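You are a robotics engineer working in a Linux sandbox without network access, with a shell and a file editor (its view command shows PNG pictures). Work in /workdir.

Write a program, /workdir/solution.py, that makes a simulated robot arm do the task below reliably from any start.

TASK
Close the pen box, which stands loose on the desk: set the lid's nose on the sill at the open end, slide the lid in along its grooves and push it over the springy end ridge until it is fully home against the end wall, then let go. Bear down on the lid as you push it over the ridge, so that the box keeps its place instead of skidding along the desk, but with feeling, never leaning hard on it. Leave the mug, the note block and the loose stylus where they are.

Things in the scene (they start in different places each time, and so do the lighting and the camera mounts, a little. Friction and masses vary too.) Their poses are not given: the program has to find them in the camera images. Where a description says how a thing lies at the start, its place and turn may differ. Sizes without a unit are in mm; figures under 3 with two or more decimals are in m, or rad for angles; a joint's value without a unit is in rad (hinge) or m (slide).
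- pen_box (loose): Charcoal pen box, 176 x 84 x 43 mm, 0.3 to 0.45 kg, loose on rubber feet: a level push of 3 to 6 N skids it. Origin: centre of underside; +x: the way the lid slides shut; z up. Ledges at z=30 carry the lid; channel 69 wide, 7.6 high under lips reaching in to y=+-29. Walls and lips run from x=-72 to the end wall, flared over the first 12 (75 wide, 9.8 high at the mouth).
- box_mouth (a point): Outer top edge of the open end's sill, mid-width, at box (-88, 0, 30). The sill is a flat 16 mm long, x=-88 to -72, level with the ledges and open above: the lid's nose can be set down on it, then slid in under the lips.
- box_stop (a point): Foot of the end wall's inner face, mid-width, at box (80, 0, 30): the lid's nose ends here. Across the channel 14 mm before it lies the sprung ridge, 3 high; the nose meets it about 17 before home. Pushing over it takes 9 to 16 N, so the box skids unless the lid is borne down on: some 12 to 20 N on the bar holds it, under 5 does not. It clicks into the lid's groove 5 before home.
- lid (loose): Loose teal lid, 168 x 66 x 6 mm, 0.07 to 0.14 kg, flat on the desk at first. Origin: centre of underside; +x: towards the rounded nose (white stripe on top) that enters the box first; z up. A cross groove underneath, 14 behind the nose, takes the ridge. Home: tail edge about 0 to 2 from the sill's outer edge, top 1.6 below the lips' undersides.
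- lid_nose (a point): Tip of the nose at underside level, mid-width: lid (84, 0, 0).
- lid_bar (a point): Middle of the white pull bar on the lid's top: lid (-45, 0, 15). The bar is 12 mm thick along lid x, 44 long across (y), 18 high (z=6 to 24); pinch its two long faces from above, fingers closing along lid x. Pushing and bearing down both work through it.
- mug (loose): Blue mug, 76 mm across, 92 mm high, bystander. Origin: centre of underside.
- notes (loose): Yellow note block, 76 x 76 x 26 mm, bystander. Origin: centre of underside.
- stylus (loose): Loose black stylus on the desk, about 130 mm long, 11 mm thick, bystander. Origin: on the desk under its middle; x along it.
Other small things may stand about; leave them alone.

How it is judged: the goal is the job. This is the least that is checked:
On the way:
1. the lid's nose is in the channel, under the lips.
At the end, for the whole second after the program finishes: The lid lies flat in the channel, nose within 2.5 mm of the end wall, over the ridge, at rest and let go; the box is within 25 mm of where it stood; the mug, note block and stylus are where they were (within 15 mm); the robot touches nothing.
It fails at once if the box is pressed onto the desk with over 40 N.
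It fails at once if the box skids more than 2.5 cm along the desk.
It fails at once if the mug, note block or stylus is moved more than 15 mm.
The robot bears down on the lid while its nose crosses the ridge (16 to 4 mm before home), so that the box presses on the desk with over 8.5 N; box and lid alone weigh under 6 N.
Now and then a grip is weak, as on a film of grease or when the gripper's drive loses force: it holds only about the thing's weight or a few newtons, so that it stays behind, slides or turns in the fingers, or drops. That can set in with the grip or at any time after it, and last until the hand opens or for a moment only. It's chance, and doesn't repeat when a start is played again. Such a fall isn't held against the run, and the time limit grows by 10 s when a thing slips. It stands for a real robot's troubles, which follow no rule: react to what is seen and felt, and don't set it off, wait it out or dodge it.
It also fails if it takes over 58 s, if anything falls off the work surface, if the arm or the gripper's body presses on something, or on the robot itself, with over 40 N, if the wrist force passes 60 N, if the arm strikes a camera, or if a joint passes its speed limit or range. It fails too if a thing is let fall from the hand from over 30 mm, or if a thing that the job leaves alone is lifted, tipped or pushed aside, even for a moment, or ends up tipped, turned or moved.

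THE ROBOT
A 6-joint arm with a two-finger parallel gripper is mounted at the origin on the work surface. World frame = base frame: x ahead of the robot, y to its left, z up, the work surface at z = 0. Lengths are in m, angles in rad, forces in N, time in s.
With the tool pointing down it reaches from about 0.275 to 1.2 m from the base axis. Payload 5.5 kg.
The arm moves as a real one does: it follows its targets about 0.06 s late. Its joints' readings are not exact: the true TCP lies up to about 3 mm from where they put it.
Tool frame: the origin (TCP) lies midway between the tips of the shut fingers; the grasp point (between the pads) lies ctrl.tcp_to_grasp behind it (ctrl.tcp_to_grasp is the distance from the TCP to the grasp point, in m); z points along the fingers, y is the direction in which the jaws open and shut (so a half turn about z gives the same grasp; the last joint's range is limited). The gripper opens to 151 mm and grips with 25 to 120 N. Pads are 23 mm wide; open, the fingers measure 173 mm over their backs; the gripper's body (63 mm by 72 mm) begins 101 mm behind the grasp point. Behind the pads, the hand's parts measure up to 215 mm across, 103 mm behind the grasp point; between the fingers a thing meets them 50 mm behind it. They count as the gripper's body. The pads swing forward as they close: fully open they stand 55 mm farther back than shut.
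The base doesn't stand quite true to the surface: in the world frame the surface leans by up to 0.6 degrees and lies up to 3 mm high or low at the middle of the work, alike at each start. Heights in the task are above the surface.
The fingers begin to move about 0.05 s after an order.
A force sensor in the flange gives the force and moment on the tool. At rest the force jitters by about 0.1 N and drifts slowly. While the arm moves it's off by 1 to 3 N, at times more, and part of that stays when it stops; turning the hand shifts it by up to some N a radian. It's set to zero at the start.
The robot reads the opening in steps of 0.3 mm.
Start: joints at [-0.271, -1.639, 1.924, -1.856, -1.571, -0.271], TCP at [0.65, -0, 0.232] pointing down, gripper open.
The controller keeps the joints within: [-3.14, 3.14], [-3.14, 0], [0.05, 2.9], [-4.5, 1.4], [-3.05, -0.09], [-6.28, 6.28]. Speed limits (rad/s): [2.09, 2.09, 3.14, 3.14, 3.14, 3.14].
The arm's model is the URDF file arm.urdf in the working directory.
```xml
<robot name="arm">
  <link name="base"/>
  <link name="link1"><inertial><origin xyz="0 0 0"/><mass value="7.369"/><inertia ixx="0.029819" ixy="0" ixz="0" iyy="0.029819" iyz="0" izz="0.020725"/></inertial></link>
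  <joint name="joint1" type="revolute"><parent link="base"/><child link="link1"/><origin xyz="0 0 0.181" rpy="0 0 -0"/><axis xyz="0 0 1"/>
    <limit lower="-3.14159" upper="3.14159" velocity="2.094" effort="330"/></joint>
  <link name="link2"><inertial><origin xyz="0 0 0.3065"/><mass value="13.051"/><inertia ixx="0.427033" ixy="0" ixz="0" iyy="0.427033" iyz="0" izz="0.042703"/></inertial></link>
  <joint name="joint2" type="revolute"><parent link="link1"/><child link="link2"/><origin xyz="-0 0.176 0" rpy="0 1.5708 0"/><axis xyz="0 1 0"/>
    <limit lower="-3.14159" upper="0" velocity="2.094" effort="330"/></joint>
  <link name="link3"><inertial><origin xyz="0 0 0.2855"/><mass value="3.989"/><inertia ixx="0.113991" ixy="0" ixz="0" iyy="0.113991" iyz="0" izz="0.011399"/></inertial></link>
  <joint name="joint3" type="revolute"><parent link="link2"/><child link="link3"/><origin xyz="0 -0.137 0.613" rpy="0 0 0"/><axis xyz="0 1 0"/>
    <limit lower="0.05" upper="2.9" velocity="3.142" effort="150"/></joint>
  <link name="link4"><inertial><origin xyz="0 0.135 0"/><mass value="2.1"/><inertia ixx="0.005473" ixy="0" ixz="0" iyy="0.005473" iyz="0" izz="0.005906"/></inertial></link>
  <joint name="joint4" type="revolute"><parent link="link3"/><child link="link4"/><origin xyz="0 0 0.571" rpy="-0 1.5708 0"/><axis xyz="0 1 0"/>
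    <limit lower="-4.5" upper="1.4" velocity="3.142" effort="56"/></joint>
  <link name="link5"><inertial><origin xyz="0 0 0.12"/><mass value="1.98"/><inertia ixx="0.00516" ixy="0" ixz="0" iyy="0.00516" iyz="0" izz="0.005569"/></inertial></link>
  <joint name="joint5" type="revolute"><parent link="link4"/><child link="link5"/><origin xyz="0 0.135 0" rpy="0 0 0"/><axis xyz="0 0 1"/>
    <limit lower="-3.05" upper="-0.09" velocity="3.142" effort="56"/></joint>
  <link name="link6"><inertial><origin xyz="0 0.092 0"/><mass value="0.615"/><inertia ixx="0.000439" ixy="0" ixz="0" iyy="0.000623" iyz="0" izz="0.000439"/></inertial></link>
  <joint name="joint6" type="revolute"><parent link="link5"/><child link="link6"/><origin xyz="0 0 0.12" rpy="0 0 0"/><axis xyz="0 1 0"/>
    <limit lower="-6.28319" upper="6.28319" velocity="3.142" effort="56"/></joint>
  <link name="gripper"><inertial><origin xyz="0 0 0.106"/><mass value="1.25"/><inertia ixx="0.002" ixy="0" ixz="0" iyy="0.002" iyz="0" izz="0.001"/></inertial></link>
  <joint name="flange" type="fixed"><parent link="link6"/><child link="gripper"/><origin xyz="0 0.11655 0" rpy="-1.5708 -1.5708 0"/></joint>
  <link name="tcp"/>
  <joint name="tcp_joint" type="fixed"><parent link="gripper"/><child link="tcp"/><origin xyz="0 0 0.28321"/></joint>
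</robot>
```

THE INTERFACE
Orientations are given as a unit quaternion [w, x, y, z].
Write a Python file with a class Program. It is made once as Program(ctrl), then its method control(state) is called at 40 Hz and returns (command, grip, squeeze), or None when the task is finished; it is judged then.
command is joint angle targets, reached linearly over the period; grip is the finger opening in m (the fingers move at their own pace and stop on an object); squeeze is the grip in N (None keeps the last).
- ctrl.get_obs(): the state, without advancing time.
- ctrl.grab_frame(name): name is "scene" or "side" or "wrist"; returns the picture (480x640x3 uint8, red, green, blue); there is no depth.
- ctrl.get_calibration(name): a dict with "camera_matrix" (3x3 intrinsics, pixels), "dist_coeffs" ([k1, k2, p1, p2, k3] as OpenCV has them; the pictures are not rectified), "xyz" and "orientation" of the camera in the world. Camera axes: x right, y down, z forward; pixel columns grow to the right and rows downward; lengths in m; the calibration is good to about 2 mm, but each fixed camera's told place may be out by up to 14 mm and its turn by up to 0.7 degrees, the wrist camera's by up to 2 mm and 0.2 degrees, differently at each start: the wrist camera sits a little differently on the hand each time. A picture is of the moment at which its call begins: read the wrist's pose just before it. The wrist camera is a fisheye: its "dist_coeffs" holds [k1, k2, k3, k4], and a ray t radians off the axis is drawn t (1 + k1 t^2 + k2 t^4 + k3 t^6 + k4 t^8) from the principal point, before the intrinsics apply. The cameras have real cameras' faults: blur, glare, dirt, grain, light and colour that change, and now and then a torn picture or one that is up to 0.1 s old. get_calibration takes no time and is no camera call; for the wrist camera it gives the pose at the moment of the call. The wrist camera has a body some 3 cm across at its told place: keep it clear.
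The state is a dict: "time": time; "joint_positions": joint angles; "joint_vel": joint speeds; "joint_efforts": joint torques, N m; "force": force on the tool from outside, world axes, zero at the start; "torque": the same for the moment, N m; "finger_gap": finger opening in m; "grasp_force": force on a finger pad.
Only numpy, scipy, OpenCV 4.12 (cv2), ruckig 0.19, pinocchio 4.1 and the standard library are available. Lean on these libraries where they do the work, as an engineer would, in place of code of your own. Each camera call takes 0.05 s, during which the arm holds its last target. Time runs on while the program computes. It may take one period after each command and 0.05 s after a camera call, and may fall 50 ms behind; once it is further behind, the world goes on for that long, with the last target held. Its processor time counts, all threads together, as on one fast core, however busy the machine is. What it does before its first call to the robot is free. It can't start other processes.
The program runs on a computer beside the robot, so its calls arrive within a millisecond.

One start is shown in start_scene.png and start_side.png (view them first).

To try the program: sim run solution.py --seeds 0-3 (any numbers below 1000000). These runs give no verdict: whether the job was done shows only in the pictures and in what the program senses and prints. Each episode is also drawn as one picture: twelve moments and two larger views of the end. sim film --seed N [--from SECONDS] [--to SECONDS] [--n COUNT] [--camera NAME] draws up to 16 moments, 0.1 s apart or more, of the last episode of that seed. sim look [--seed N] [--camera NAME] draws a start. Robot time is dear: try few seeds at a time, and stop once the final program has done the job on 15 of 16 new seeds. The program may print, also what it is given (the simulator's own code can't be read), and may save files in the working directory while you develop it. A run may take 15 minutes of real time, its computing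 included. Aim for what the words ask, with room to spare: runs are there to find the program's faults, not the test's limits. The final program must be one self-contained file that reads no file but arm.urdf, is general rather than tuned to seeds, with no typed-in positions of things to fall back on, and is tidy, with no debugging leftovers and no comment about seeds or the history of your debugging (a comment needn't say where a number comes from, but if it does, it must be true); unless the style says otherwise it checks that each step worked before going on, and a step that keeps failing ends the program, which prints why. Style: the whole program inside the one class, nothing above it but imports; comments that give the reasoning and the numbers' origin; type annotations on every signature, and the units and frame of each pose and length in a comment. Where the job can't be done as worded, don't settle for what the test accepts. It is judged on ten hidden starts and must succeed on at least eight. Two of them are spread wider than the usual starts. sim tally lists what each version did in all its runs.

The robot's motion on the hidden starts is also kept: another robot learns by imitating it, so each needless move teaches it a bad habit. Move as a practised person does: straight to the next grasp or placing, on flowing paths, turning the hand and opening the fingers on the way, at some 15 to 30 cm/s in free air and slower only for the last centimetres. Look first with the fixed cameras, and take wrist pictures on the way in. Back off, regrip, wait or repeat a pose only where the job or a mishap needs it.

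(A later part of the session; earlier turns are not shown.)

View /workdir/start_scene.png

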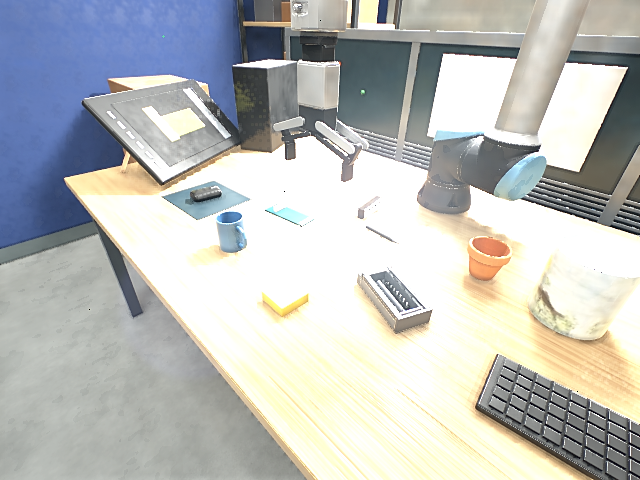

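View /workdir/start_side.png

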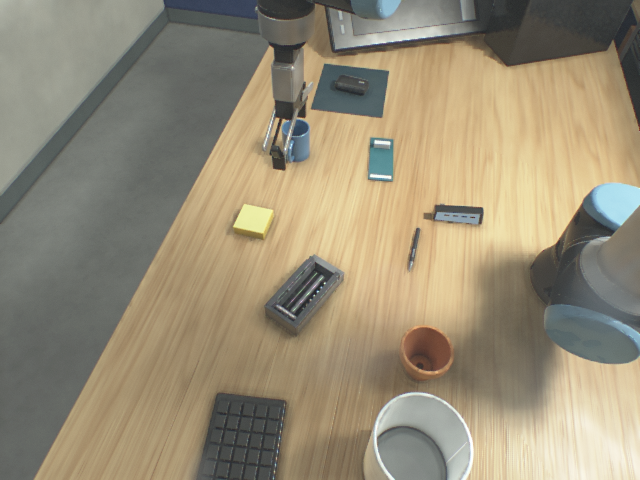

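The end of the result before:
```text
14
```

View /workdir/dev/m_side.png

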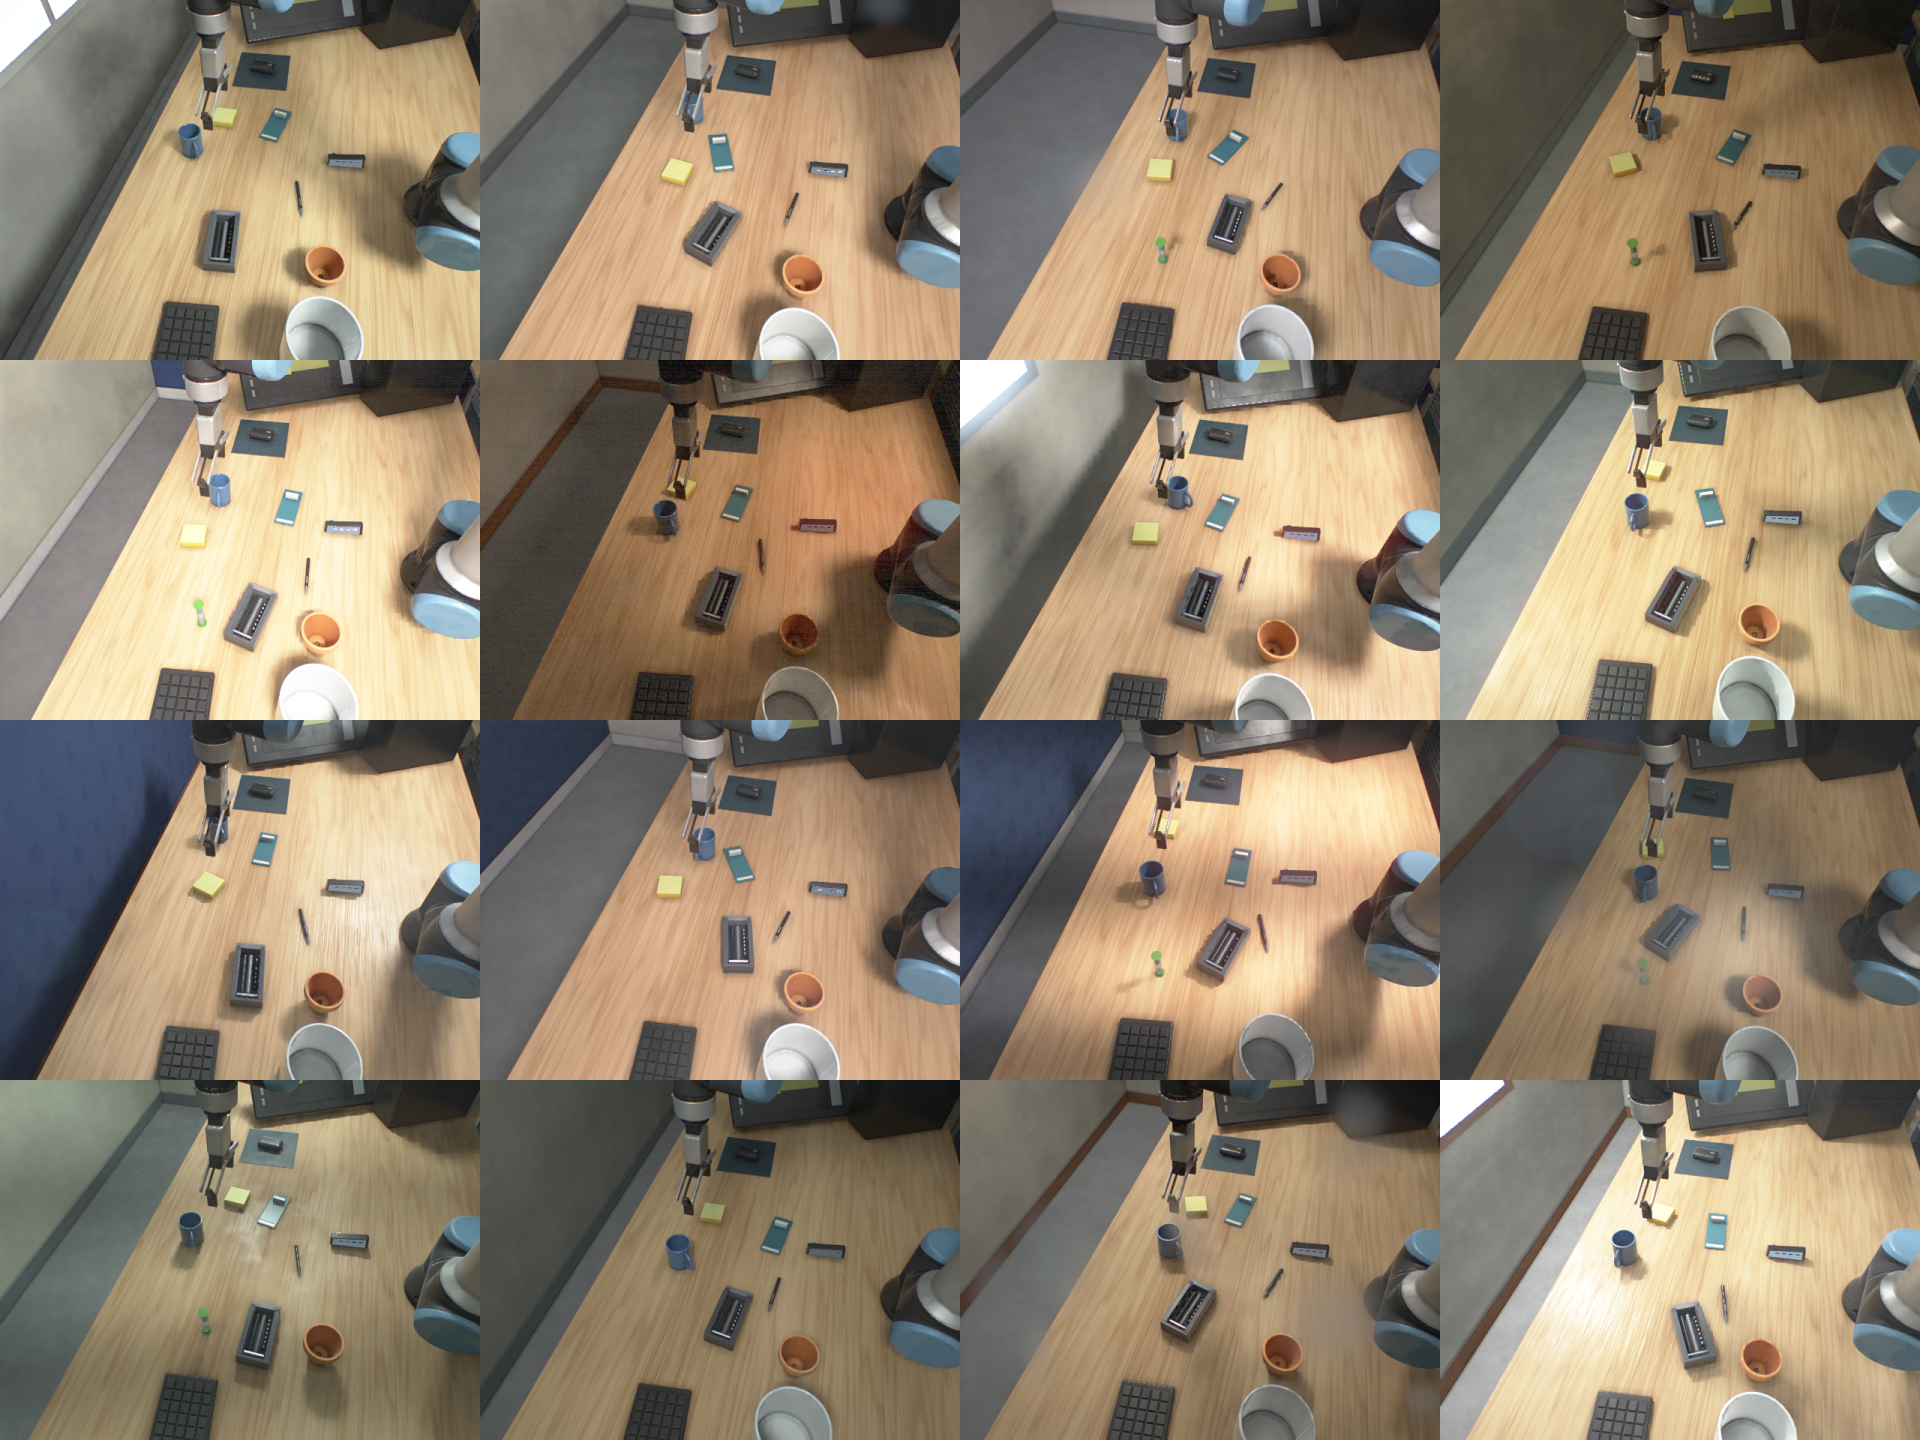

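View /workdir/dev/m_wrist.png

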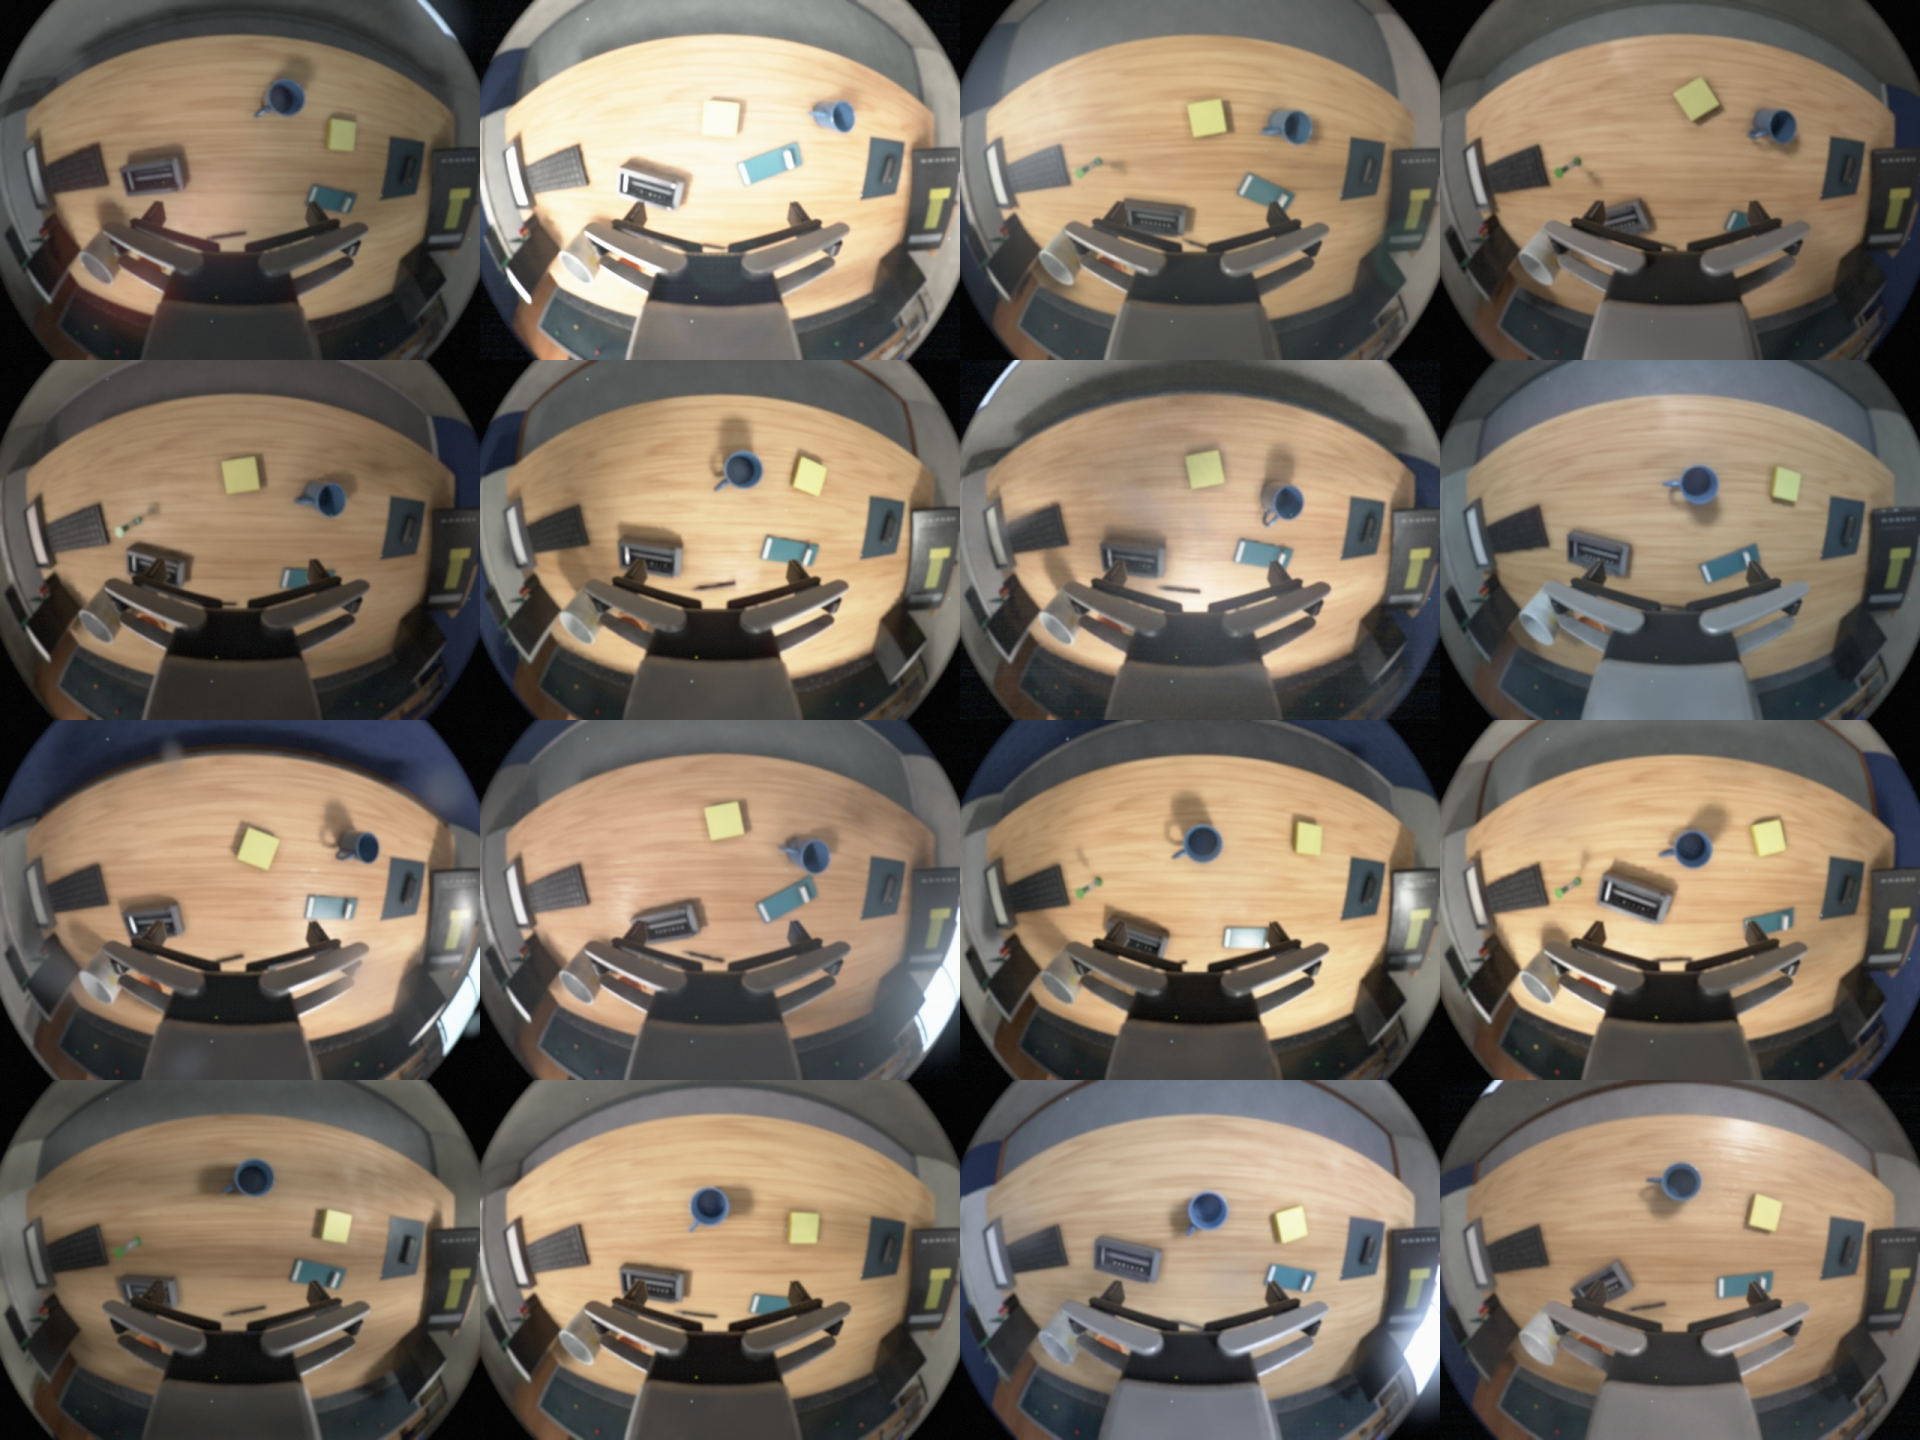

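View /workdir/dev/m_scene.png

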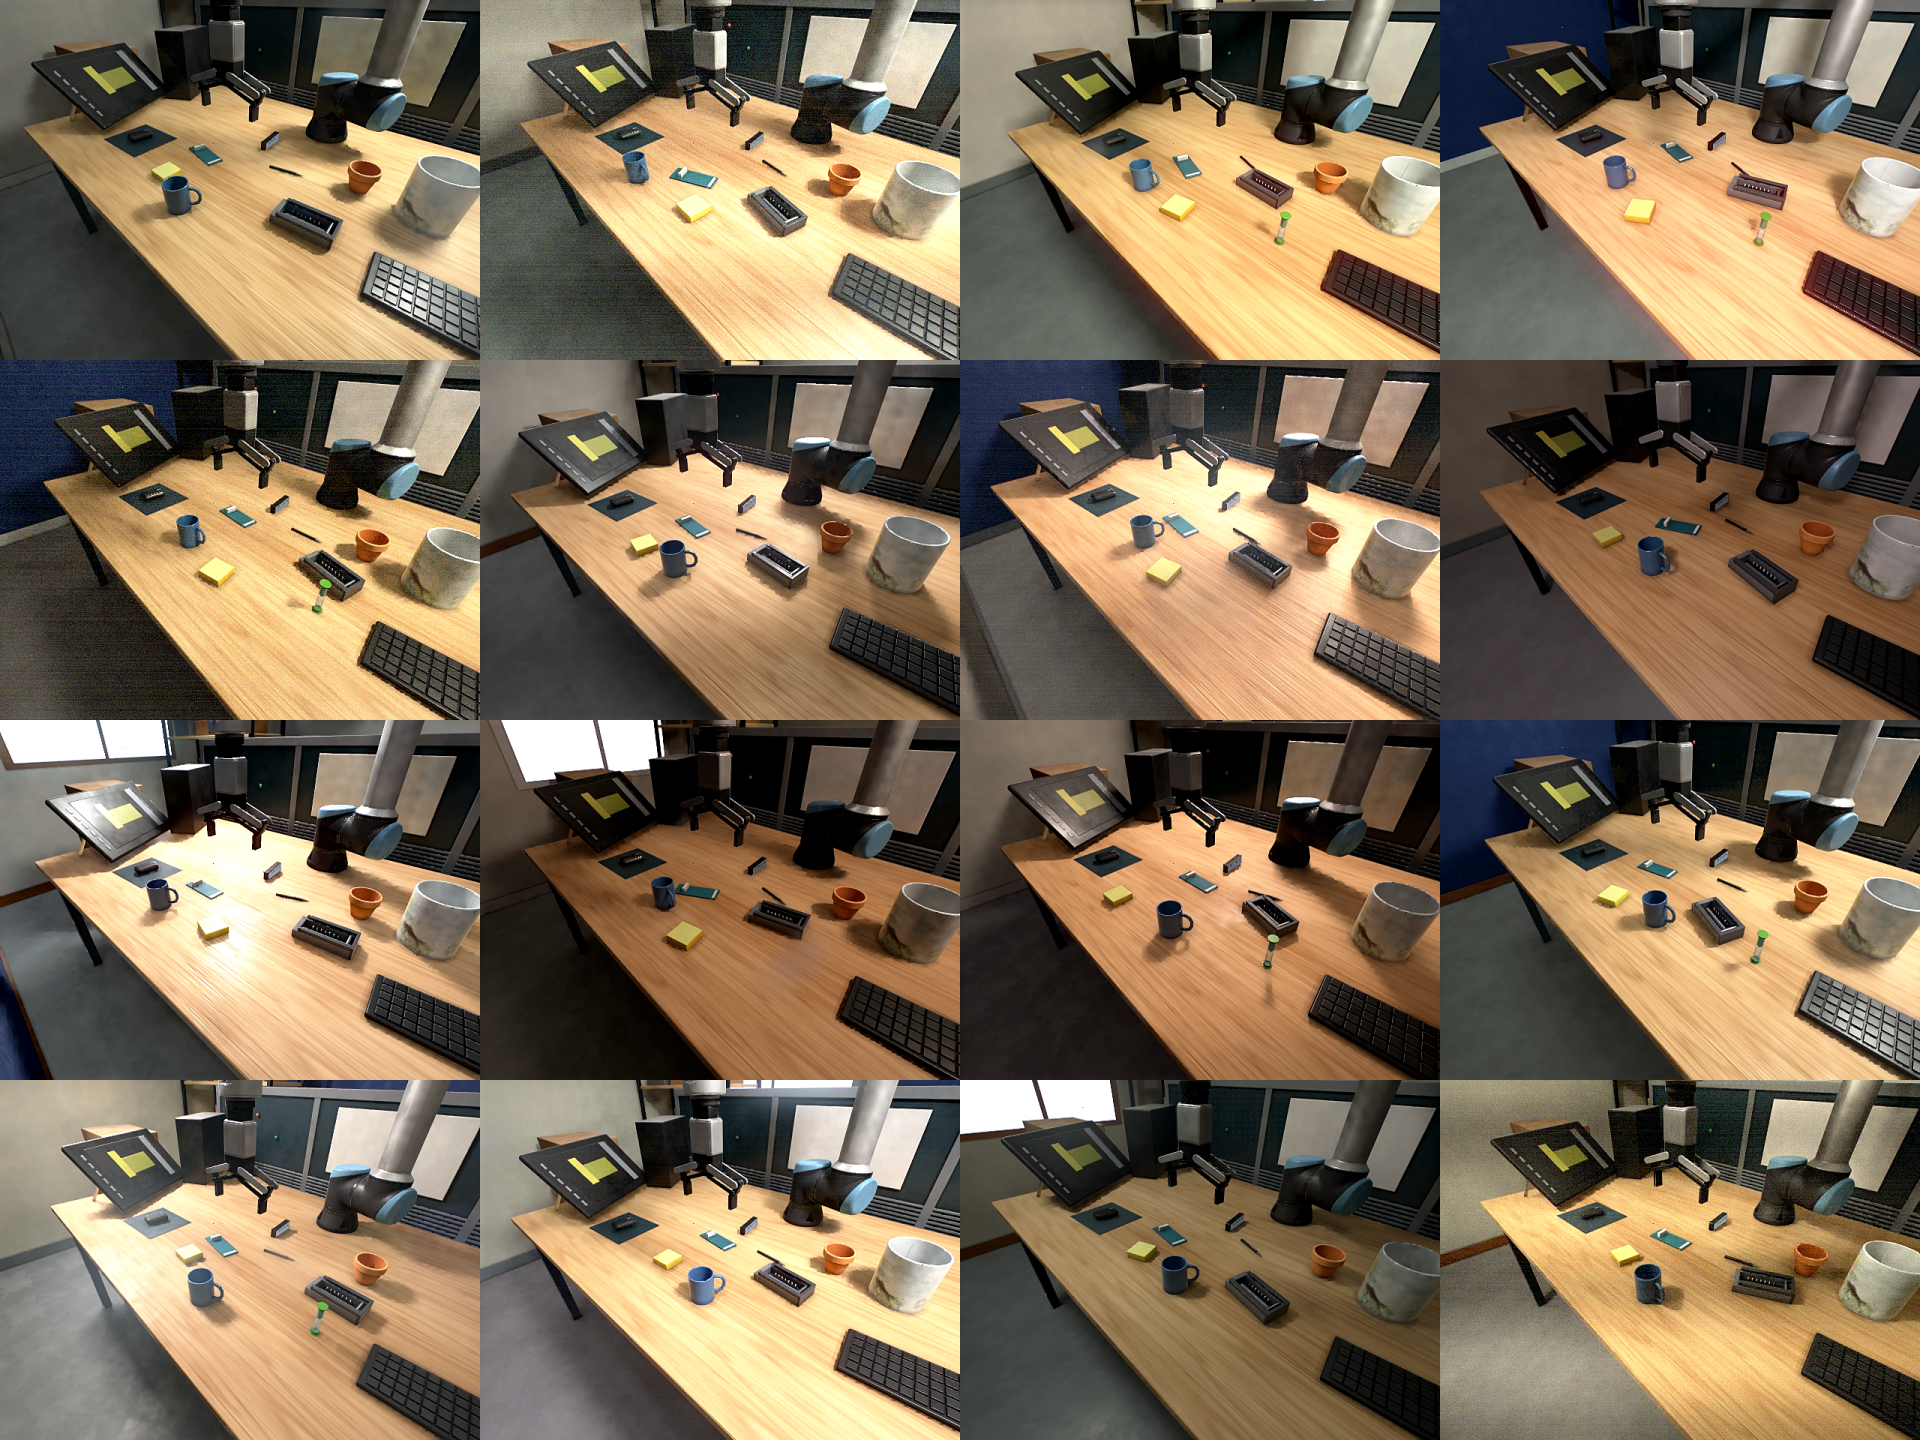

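```bash
cd /workdir; cat > dev/util.py <<'E'
import pickle,glob,cv2,numpy as np
from scipy.spatial.transform import Rotation as Ro
def starts(): return [pickle.load(open(f,'rb')) for f in sorted(glob.glob('/workdir/data/start_*.pkl'))]
def proj(cal,P):
    R=Ro.from_quat(cal['orientation'],scalar_first=True).as_matrix()
    p=(P-cal['xyz'])@R; K=cal['camera_matrix']; k=cal['dist_coeffs']
    if len(k)==4:
        r=np.hypot(p[...,0],p[...,1]); t=np.arctan2(r,p[...,2]); s=t*(1+k[0]*t**2+k[1]*t**4)/np.maximum(r,1e-9)
    else:
        r2=(p[...,0]**2+p[...,1]**2)/p[...,2]**2; s=(1+k[0]*r2+k[1]*r2*r2)/p[...,2]
    return np.stack([p[...,0]*s*K[0,0]+K[0,2],p[...,1]*s*K[1,1]+K[1,2]],-1)
def ortho(cal,im,x0,x1,y0,y1,z,res):
    X,Y=np.meshgrid(np.arange(x0,x1,res),np.arange(y0,y1,res),indexing='ij')
    uv=proj(cal,np.stack([X,Y,X*0+z],-1)).astype(np.float32)
    return cv2.remap(im,uv[...,0],uv[...,1],cv2.INTER_CUBIC)
E
cat > dev/a.py <<'E'
from util import *
D=starts()
rows=[np.hstack([ortho(*D[i][n],.42,.78,-.35,.4,0.02,.0008) for n in ('side','wrist')]) for i in (1,5,13)]
cv2.imwrite('o.png',np.vstack(rows)[...,::-1])
E
cd dev; python3 a.py
```

View /workdir/dev/o.png

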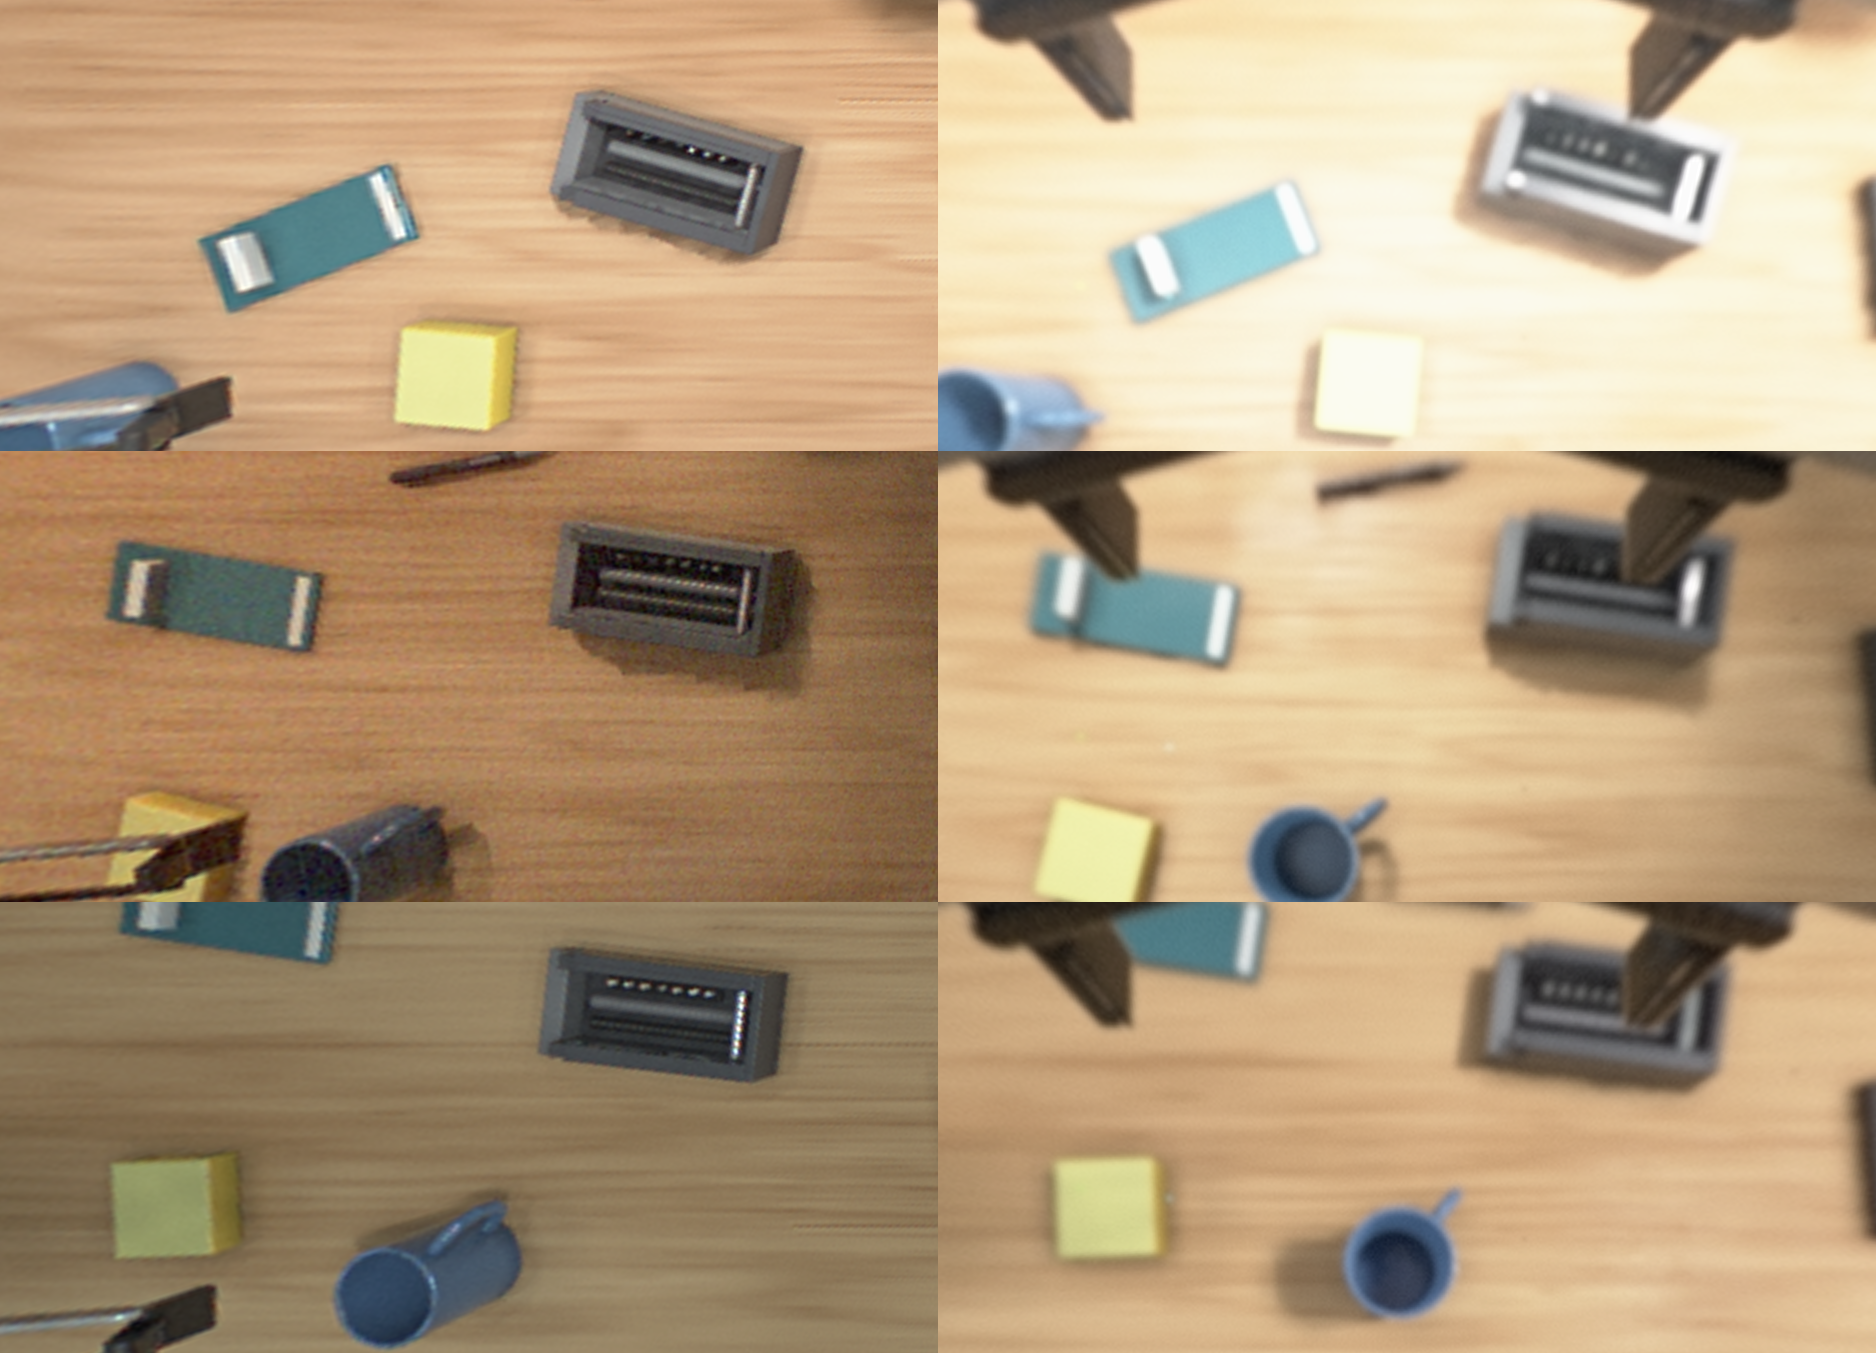

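```bash
cd /workdir/dev; cat > b.py <<'E'
from util import *
import sys
D=starts()
def feats(cal,im,z):
    o=ortho(cal,cv2.GaussianBlur(im,(0,0),.8),.25,.95,-.55,.55,z,.004)
    desk=cv2.resize(cv2.medianBlur(np.ascontiguousarray(o[::4,::4]),17),o.shape[1::-1]).astype(np.float32)
    L=np.log((o+8.)/(desk+8))
    return o,L
for n in ('side','scene'):
  rows=[]
  for i in (0,1,4,5,7,8,11,12):
    o,L=feats(*D[i][n],.02)
    v=lambda a,s:cv2.cvtColor(np.clip(128+a*s,0,255).astype(np.uint8),cv2.COLOR_GRAY2RGB)
    rows.append(np.hstack([o,v(L[...,2]-L[...,0],100),v(L[...,1]-L[...,0],150),v(L[...,0],70),v(L[...,2],70)]))
  cv2.imwrite(f'o_{n}.png',np.vstack(rows)[...,::-1])
E
python3 b.py
```

View /workdir/dev/o_side.png

View /workdir/dev/o_scene.png

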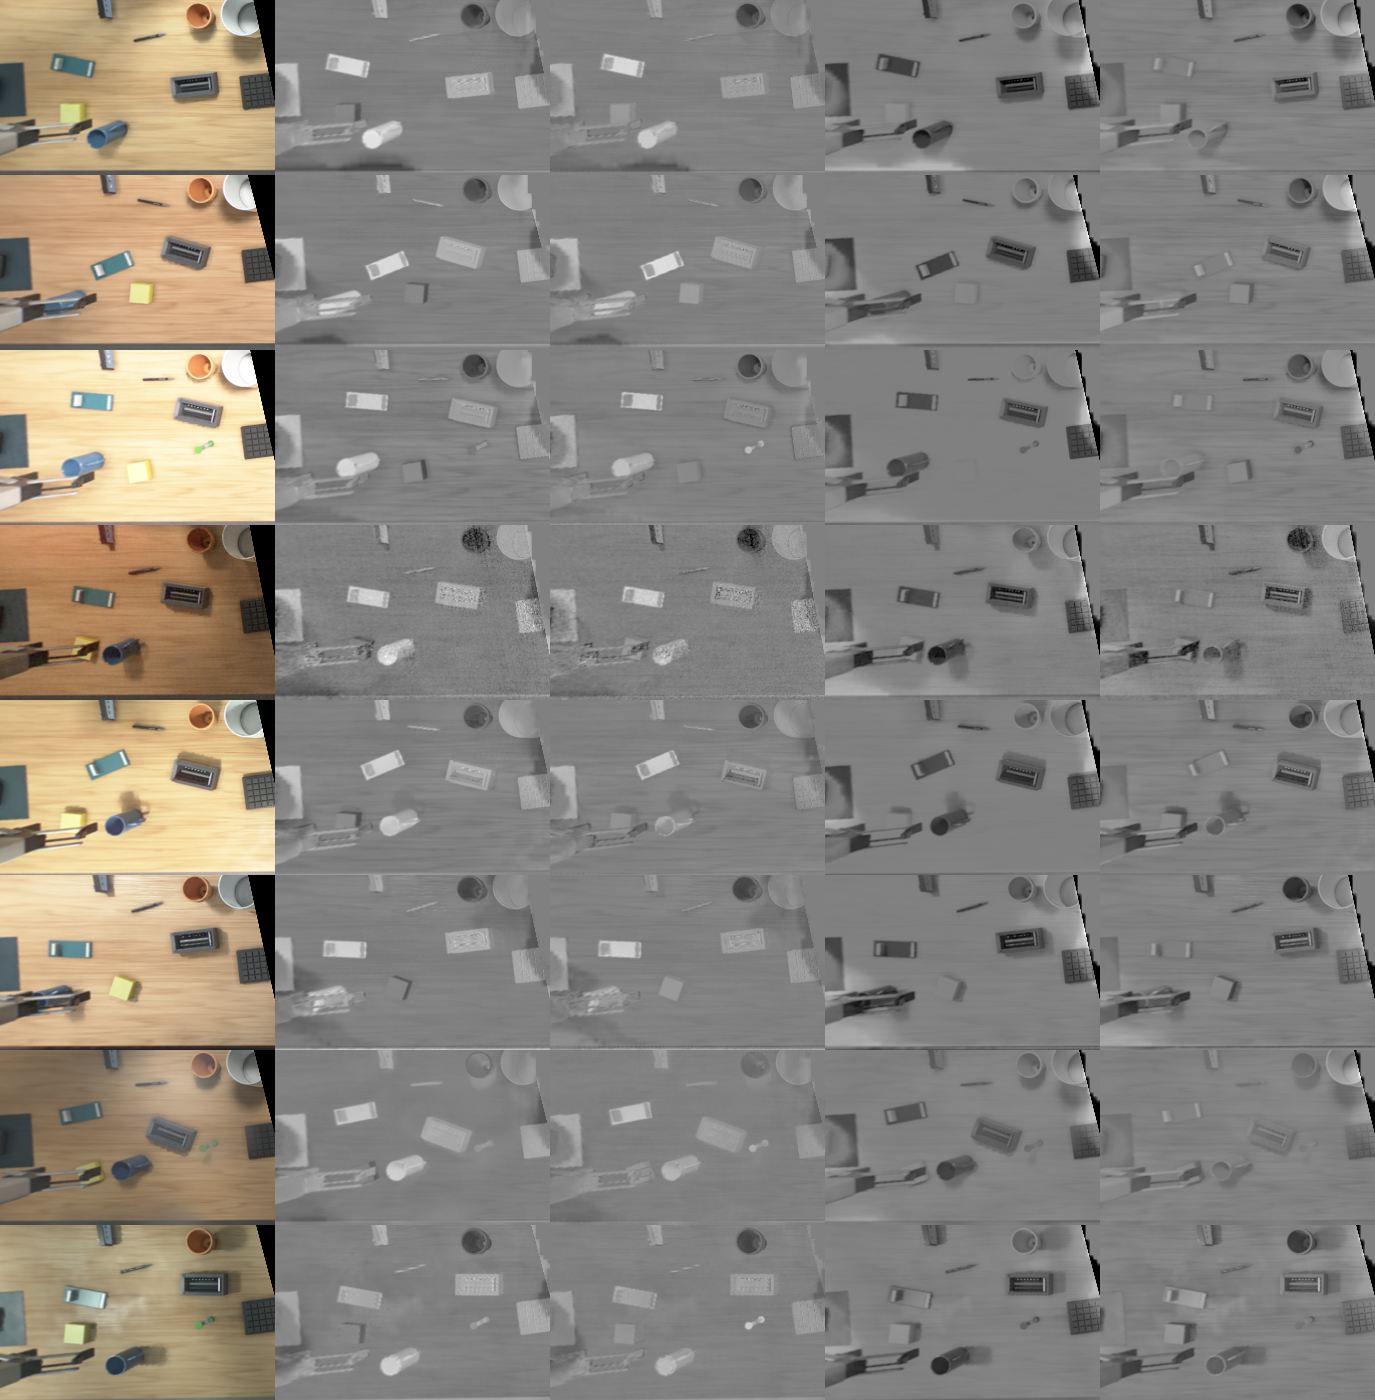

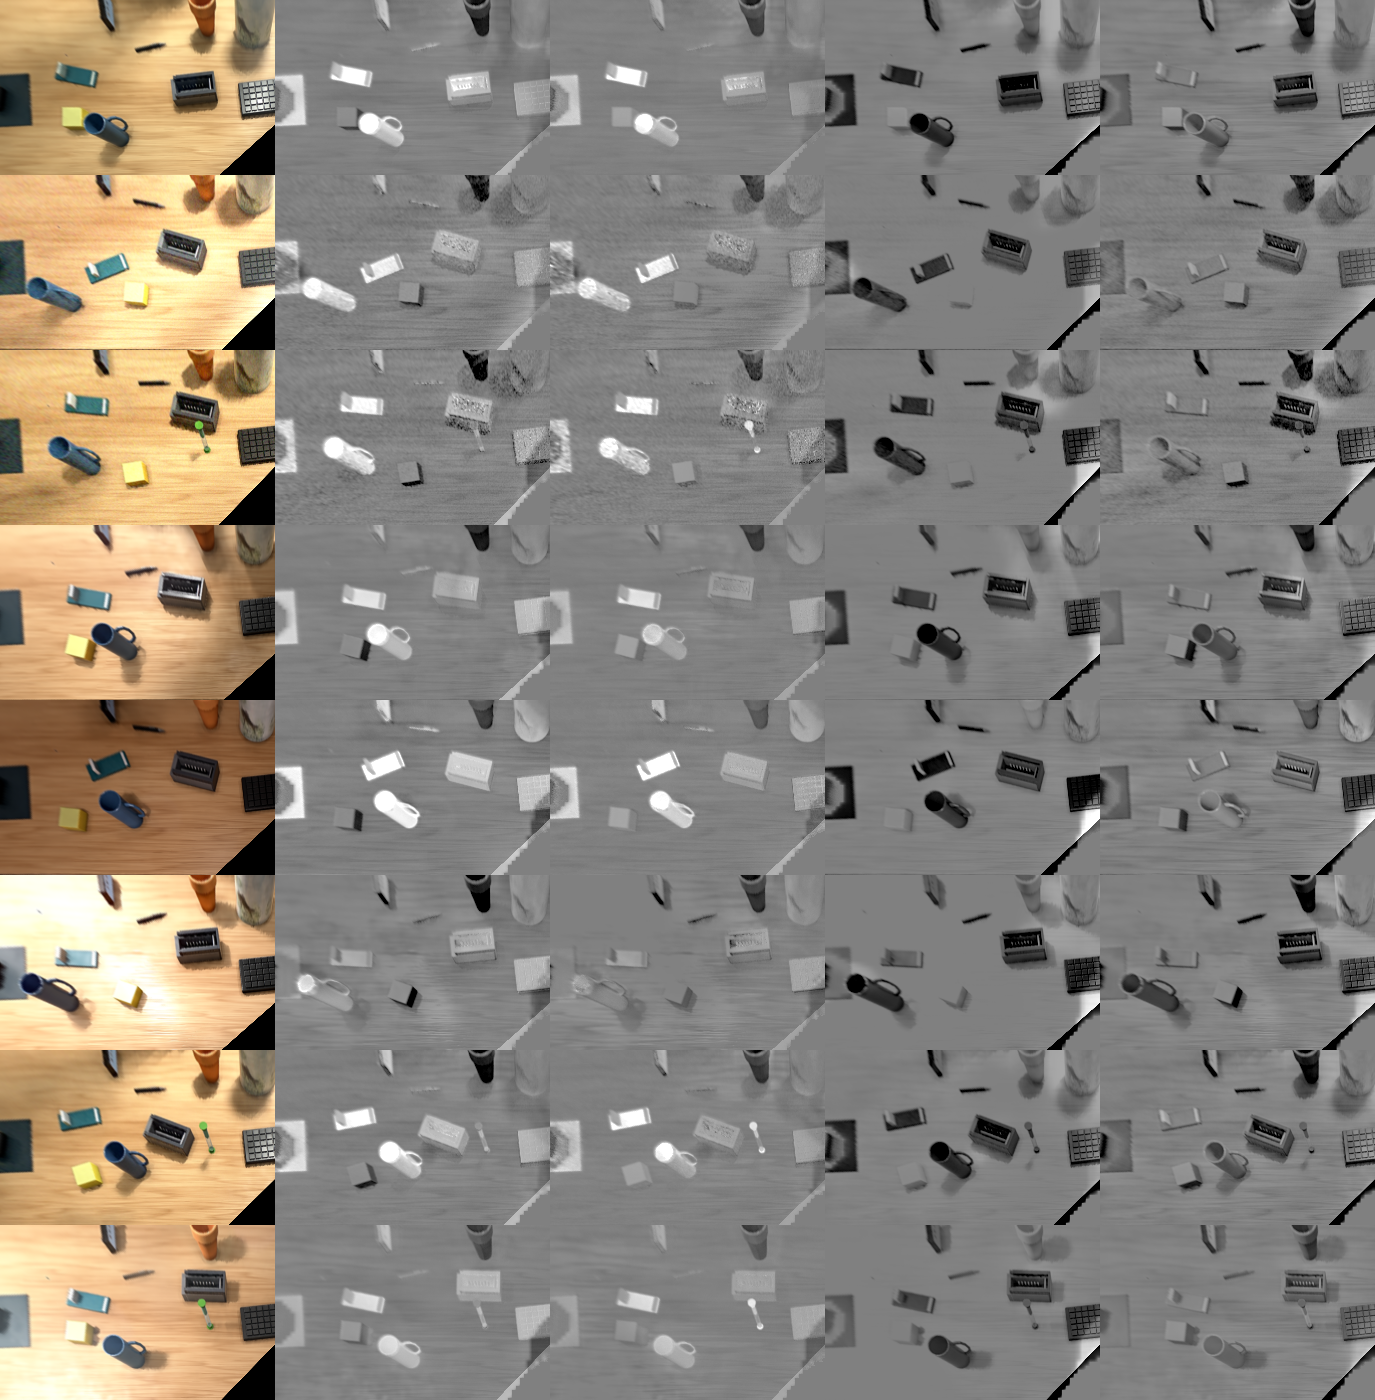

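```bash
cd /workdir/dev; cat > coarse.py <<'E'
from util import *
import time
RES=.005; X0,X1,Y0,Y1=.2,1.0,-.6,.6
def feats(cal,im,z):
    o=ortho(cal,cv2.GaussianBlur(im,(0,0),.8),X0,X1,Y0,Y1,z,RES)
    desk=cv2.resize(cv2.medianBlur(np.ascontiguousarray(o[::4,::4]),19),o.shape[1::-1]).astype(np.float32)
    L=np.log((o+np.float32(10))/(desk+10))
    return o,L
def templ(kind,a):
    g=np.arange(-24,25)*RES; X,Y=np.meshgrid(g,g,indexing='ij')
    u=X*np.cos(a)+Y*np.sin(a); v=-X*np.sin(a)+Y*np.cos(a)
    rect=lambda x,hx,hy:(np.clip((hx-abs(u-x))/RES+.5,0,1)*np.clip((hy-abs(v))/RES+.5,0,1)).astype(np.float32)
    if kind=='lid':
        m=rect(0,.084,.033); w=rect(0,.099,.048)
    else:
        m=rect(0,.092,.047); w=rect(0,.107,.064)
    return m,w
def search(cal,im,kind):
    o,L=feats(cal,im,.006 if kind=='lid' else .022)
    c=(L[...,2]+L[...,1])/2-L[...,0]
    f=np.clip(c/.25,0,1) if kind=='lid' else (np.clip(c/.15,0,1)+np.clip(-L[...,0]/.7,0,1))/2
    A=np.radians(np.arange(0,180,7.5)); S=[]
    for a in A:
        m,w=templ(kind,a); k=m/m.sum()-(w-m)/(w-m).sum()
        S.append(cv2.filter2D(f,-1,k))
    S=np.array(S); best=S.max(0); arg=S.argmax(0); out=[]
    for _ in range(3):
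        i,j=np.unravel_index(best.argmax(),best.shape); out.append((X0+i*RES,Y0+j*RES,A[arg[i,j]],best[i,j]))
        cv2.circle(best,(int(j),int(i)),12,-1,-1)
    return out
if __name__=='__main__':
  for i,d in enumerate(starts()):
    for n in ('side','scene'):
        t=time.time(); print(i,n,*[k+' '+' '.join('(%.2f %.2f %.0f s%.2f)'%(x,y,np.degrees(a),s) for x,y,a,s in search(*d[n],k)) for k in ('lid','box')],'%.2f'%(time.time()-t))
E
python3 coarse.py
```

```text
0 side lid (0.51 -0.27 75 s0.78) (0.24 -0.15 7 s0.65) (0.79 -0.13 112 s0.65) box (0.59 0.23 98 s0.74) (0.51 -0.26 75 s0.64) (0.78 -0.11 120 s0.62) 0.88
0 scene lid (0.54 -0.26 75 s0.77) (1.00 -0.34 90 s0.69) (1.00 -0.40 90 s0.60) box (0.55 -0.24 75 s0.64) (0.59 0.22 98 s0.63) (0.77 -0.12 68 s0.60) 0.85
1 side lid (0.61 -0.11 112 s0.78) (0.24 -0.13 7 s0.64) (0.69 -0.53 90 s0.53) box (0.56 0.19 75 s0.70) (0.62 0.47 15 s0.56) (0.60 -0.10 112 s0.55) 0.88
1 scene lid (0.73 -0.32 60 s0.54) (0.61 -0.14 112 s0.53) (0.20 -0.15 0 s0.51) box (0.75 -0.31 60 s0.62) (0.72 -0.36 68 s0.54) (0.61 -0.12 112 s0.53) 0.85
2 side lid (0.55 -0.17 68 s0.84) (0.76 -0.24 105 s0.59) (0.71 -0.53 90 s0.52) box (0.49 0.14 82 s0.73) (0.55 -0.15 75 s0.62) (0.75 -0.22 98 s0.60) 0.86
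2 scene lid (0.55 -0.16 68 s0.86) (0.72 -0.22 68 s0.54) (0.69 -0.27 60 s0.52) box (0.71 -0.21 68 s0.66) (0.57 -0.15 68 s0.57) (0.69 -0.26 68 s0.53) 0.86
3 side lid (0.44 -0.22 75 s0.75) (0.24 -0.15 0 s0.60) (0.64 0.45 7 s0.57) box (0.46 0.18 105 s0.68) (0.43 -0.21 75 s0.64) (0.75 -0.26 105 s0.63) 0.86
3 scene lid (0.45 -0.21 75 s0.73) (0.72 -0.25 68 s0.52) (0.55 -0.55 90 s0.49) box (0.46 -0.19 75 s0.63) (0.72 -0.24 68 s0.60) (0.69 -0.29 68 s0.52) 0.86
4 side lid (0.46 -0.20 82 s0.83) (0.71 -0.23 105 s0.67) (0.54 -0.55 90 s0.49) box (0.50 0.24 75 s0.71) (0.46 -0.18 82 s0.56) (0.71 -0.22 98 s0.56) 0.86
4 scene lid (0.45 -0.22 82 s0.64) (0.22 0.60 0 s0.57) (0.57 0.48 98 s0.53) box (0.47 -0.20 82 s0.68) (0.66 -0.27 68 s0.62) (0.60 0.49 98 s0.58) 0.86
5 side lid (0.54 -0.19 82 s0.82) (0.76 -0.08 112 s0.68) (0.61 0.44 7 s0.58) box (0.53 0.19 82 s0.67) (0.54 -0.17 75 s0.60) (0.76 -0.05 112 s0.56) 0.86
5 scene lid (0.53 -0.21 82 s0.69) (0.61 0.44 7 s0.52) (0.72 -0.09 60 s0.50) box (0.55 -0.19 75 s0.67) (0.72 -0.10 53 s0.58) (0.49 0.18 82 s0.51) 0.88
6 side lid (0.54 -0.17 75 s0.80) (0.64 0.46 7 s0.62) (0.71 -0.23 105 s0.58) box (0.54 0.19 82 s0.69) (0.70 -0.21 105 s0.62) (0.54 -0.15 75 s0.61) 0.85
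6 scene lid (0.55 -0.18 82 s0.72) (0.33 0.36 7 s0.53) (0.68 -0.22 53 s0.49) box (0.67 -0.24 60 s0.58) (0.55 -0.16 75 s0.57) (0.52 0.18 90 s0.48) 0.85
7 side lid (0.51 -0.13 112 s0.80) (0.75 -0.07 112 s0.71) (0.24 -0.14 0 s0.59) box (0.73 -0.05 120 s0.61) (0.51 -0.12 120 s0.57) (0.55 0.23 75 s0.56) 0.86
7 scene lid (0.22 -0.13 0 s0.66) (0.49 -0.13 112 s0.58) (0.60 0.45 7 s0.51) box (0.69 -0.06 60 s0.70) (0.52 -0.12 112 s0.68) (0.52 0.23 75 s0.55) 0.86
8 side lid (0.55 -0.29 90 s0.81) (0.63 0.43 7 s0.57) (0.23 -0.16 0 s0.54) box (0.51 0.23 98 s0.68) (0.55 -0.27 90 s0.64) (0.64 0.45 7 s0.55) 0.85
8 scene lid (0.56 -0.26 90 s0.65) (0.62 0.44 7 s0.51) (0.66 0.49 98 s0.50) box (0.51 0.24 98 s0.60) (0.62 0.49 98 s0.52) (0.67 0.45 7 s0.47) 0.85
9 side lid (0.57 -0.15 120 s0.87) (0.72 -0.21 105 s0.63) (0.24 -0.12 7 s0.55) box (0.51 0.17 105 s0.77) (0.72 -0.19 105 s0.67) (0.57 -0.13 112 s0.59) 0.88
9 scene lid (0.57 -0.17 120 s0.64) (0.20 -0.13 0 s0.55) (0.62 0.45 7 s0.53) box (0.49 0.15 105 s0.61) (0.67 -0.25 60 s0.58) (0.59 -0.14 112 s0.54) 0.87
10 side lid (0.48 -0.15 90 s0.84) (0.76 -0.05 112 s0.65) (0.49 0.15 75 s0.55) box (0.48 0.17 75 s0.69) (0.49 -0.14 90 s0.61) (0.75 -0.02 105 s0.60) 0.87
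10 scene lid (0.46 -0.16 90 s0.72) (0.21 -0.16 0 s0.58) (0.60 0.43 7 s0.52) box (0.49 -0.14 82 s0.68) (0.69 -0.04 68 s0.62) (0.60 0.49 98 s0.50) 0.85
11 side lid (0.51 -0.24 105 s0.79) (0.72 -0.04 112 s0.71) (0.24 -0.12 7 s0.53) box (0.72 -0.02 105 s0.61) (0.51 -0.22 105 s0.57) (0.59 0.14 68 s0.57) 0.86
11 scene lid (0.51 -0.25 105 s0.69) (0.20 -0.12 0 s0.57) (0.60 0.45 7 s0.53) box (0.69 -0.04 60 s0.68) (0.53 -0.23 98 s0.68) (0.58 0.12 68 s0.58) 0.87
12 side lid (0.54 -0.22 82 s0.73) (0.80 -0.06 112 s0.70) (0.24 -0.15 7 s0.54) box (0.49 0.27 90 s0.69) (0.79 -0.04 105 s0.64) (0.63 0.47 7 s0.48) 0.86
12 scene lid (0.54 -0.21 75 s0.77) (0.22 -0.13 0 s0.59) (0.61 0.44 7 s0.53) box (0.55 -0.19 75 s0.64) (0.76 -0.04 68 s0.56) (0.61 0.50 98 s0.55) 0.84
13 side lid (0.43 -0.18 82 s0.79) (0.23 -0.15 0 s0.67) (0.73 -0.02 120 s0.67) box (0.51 0.18 82 s0.77) (0.72 0.00 112 s0.63) (0.42 -0.16 82 s0.61) 0.84
13 scene lid (0.43 -0.16 82 s0.66) (0.67 -0.02 53 s0.57) (0.20 -0.14 0 s0.50) box (0.69 -0.01 45 s0.66) (0.44 -0.15 82 s0.58) (0.65 -0.47 0 s0.45) 0.85
14 side lid (0.52 -0.26 82 s0.82) (0.72 -0.04 120 s0.66) (0.23 -0.13 0 s0.63) box (0.51 -0.24 82 s0.62) (0.58 0.19 75 s0.59) (0.70 -0.02 112 s0.57) 0.85
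14 scene lid (0.53 -0.25 82 s0.77) (0.22 -0.13 0 s0.60) (0.59 0.17 75 s0.54) box (0.69 -0.03 53 s0.63) (0.55 -0.23 75 s0.63) (0.61 0.50 98 s0.55) 0.87
15 side lid (0.52 -0.19 98 s0.83) (0.79 -0.04 112 s0.61) (0.63 0.44 15 s0.56) box (0.51 0.22 120 s0.73) (0.51 -0.17 98 s0.59) (0.78 -0.02 120 s0.55) 0.86
15 scene lid (0.52 -0.17 98 s0.74) (0.22 -0.13 0 s0.54) (0.75 -0.03 60 s0.50) box (0.75 -0.02 60 s0.69) (0.54 -0.15 90 s0.65) (0.60 0.51 98 s0.51) 0.88
```

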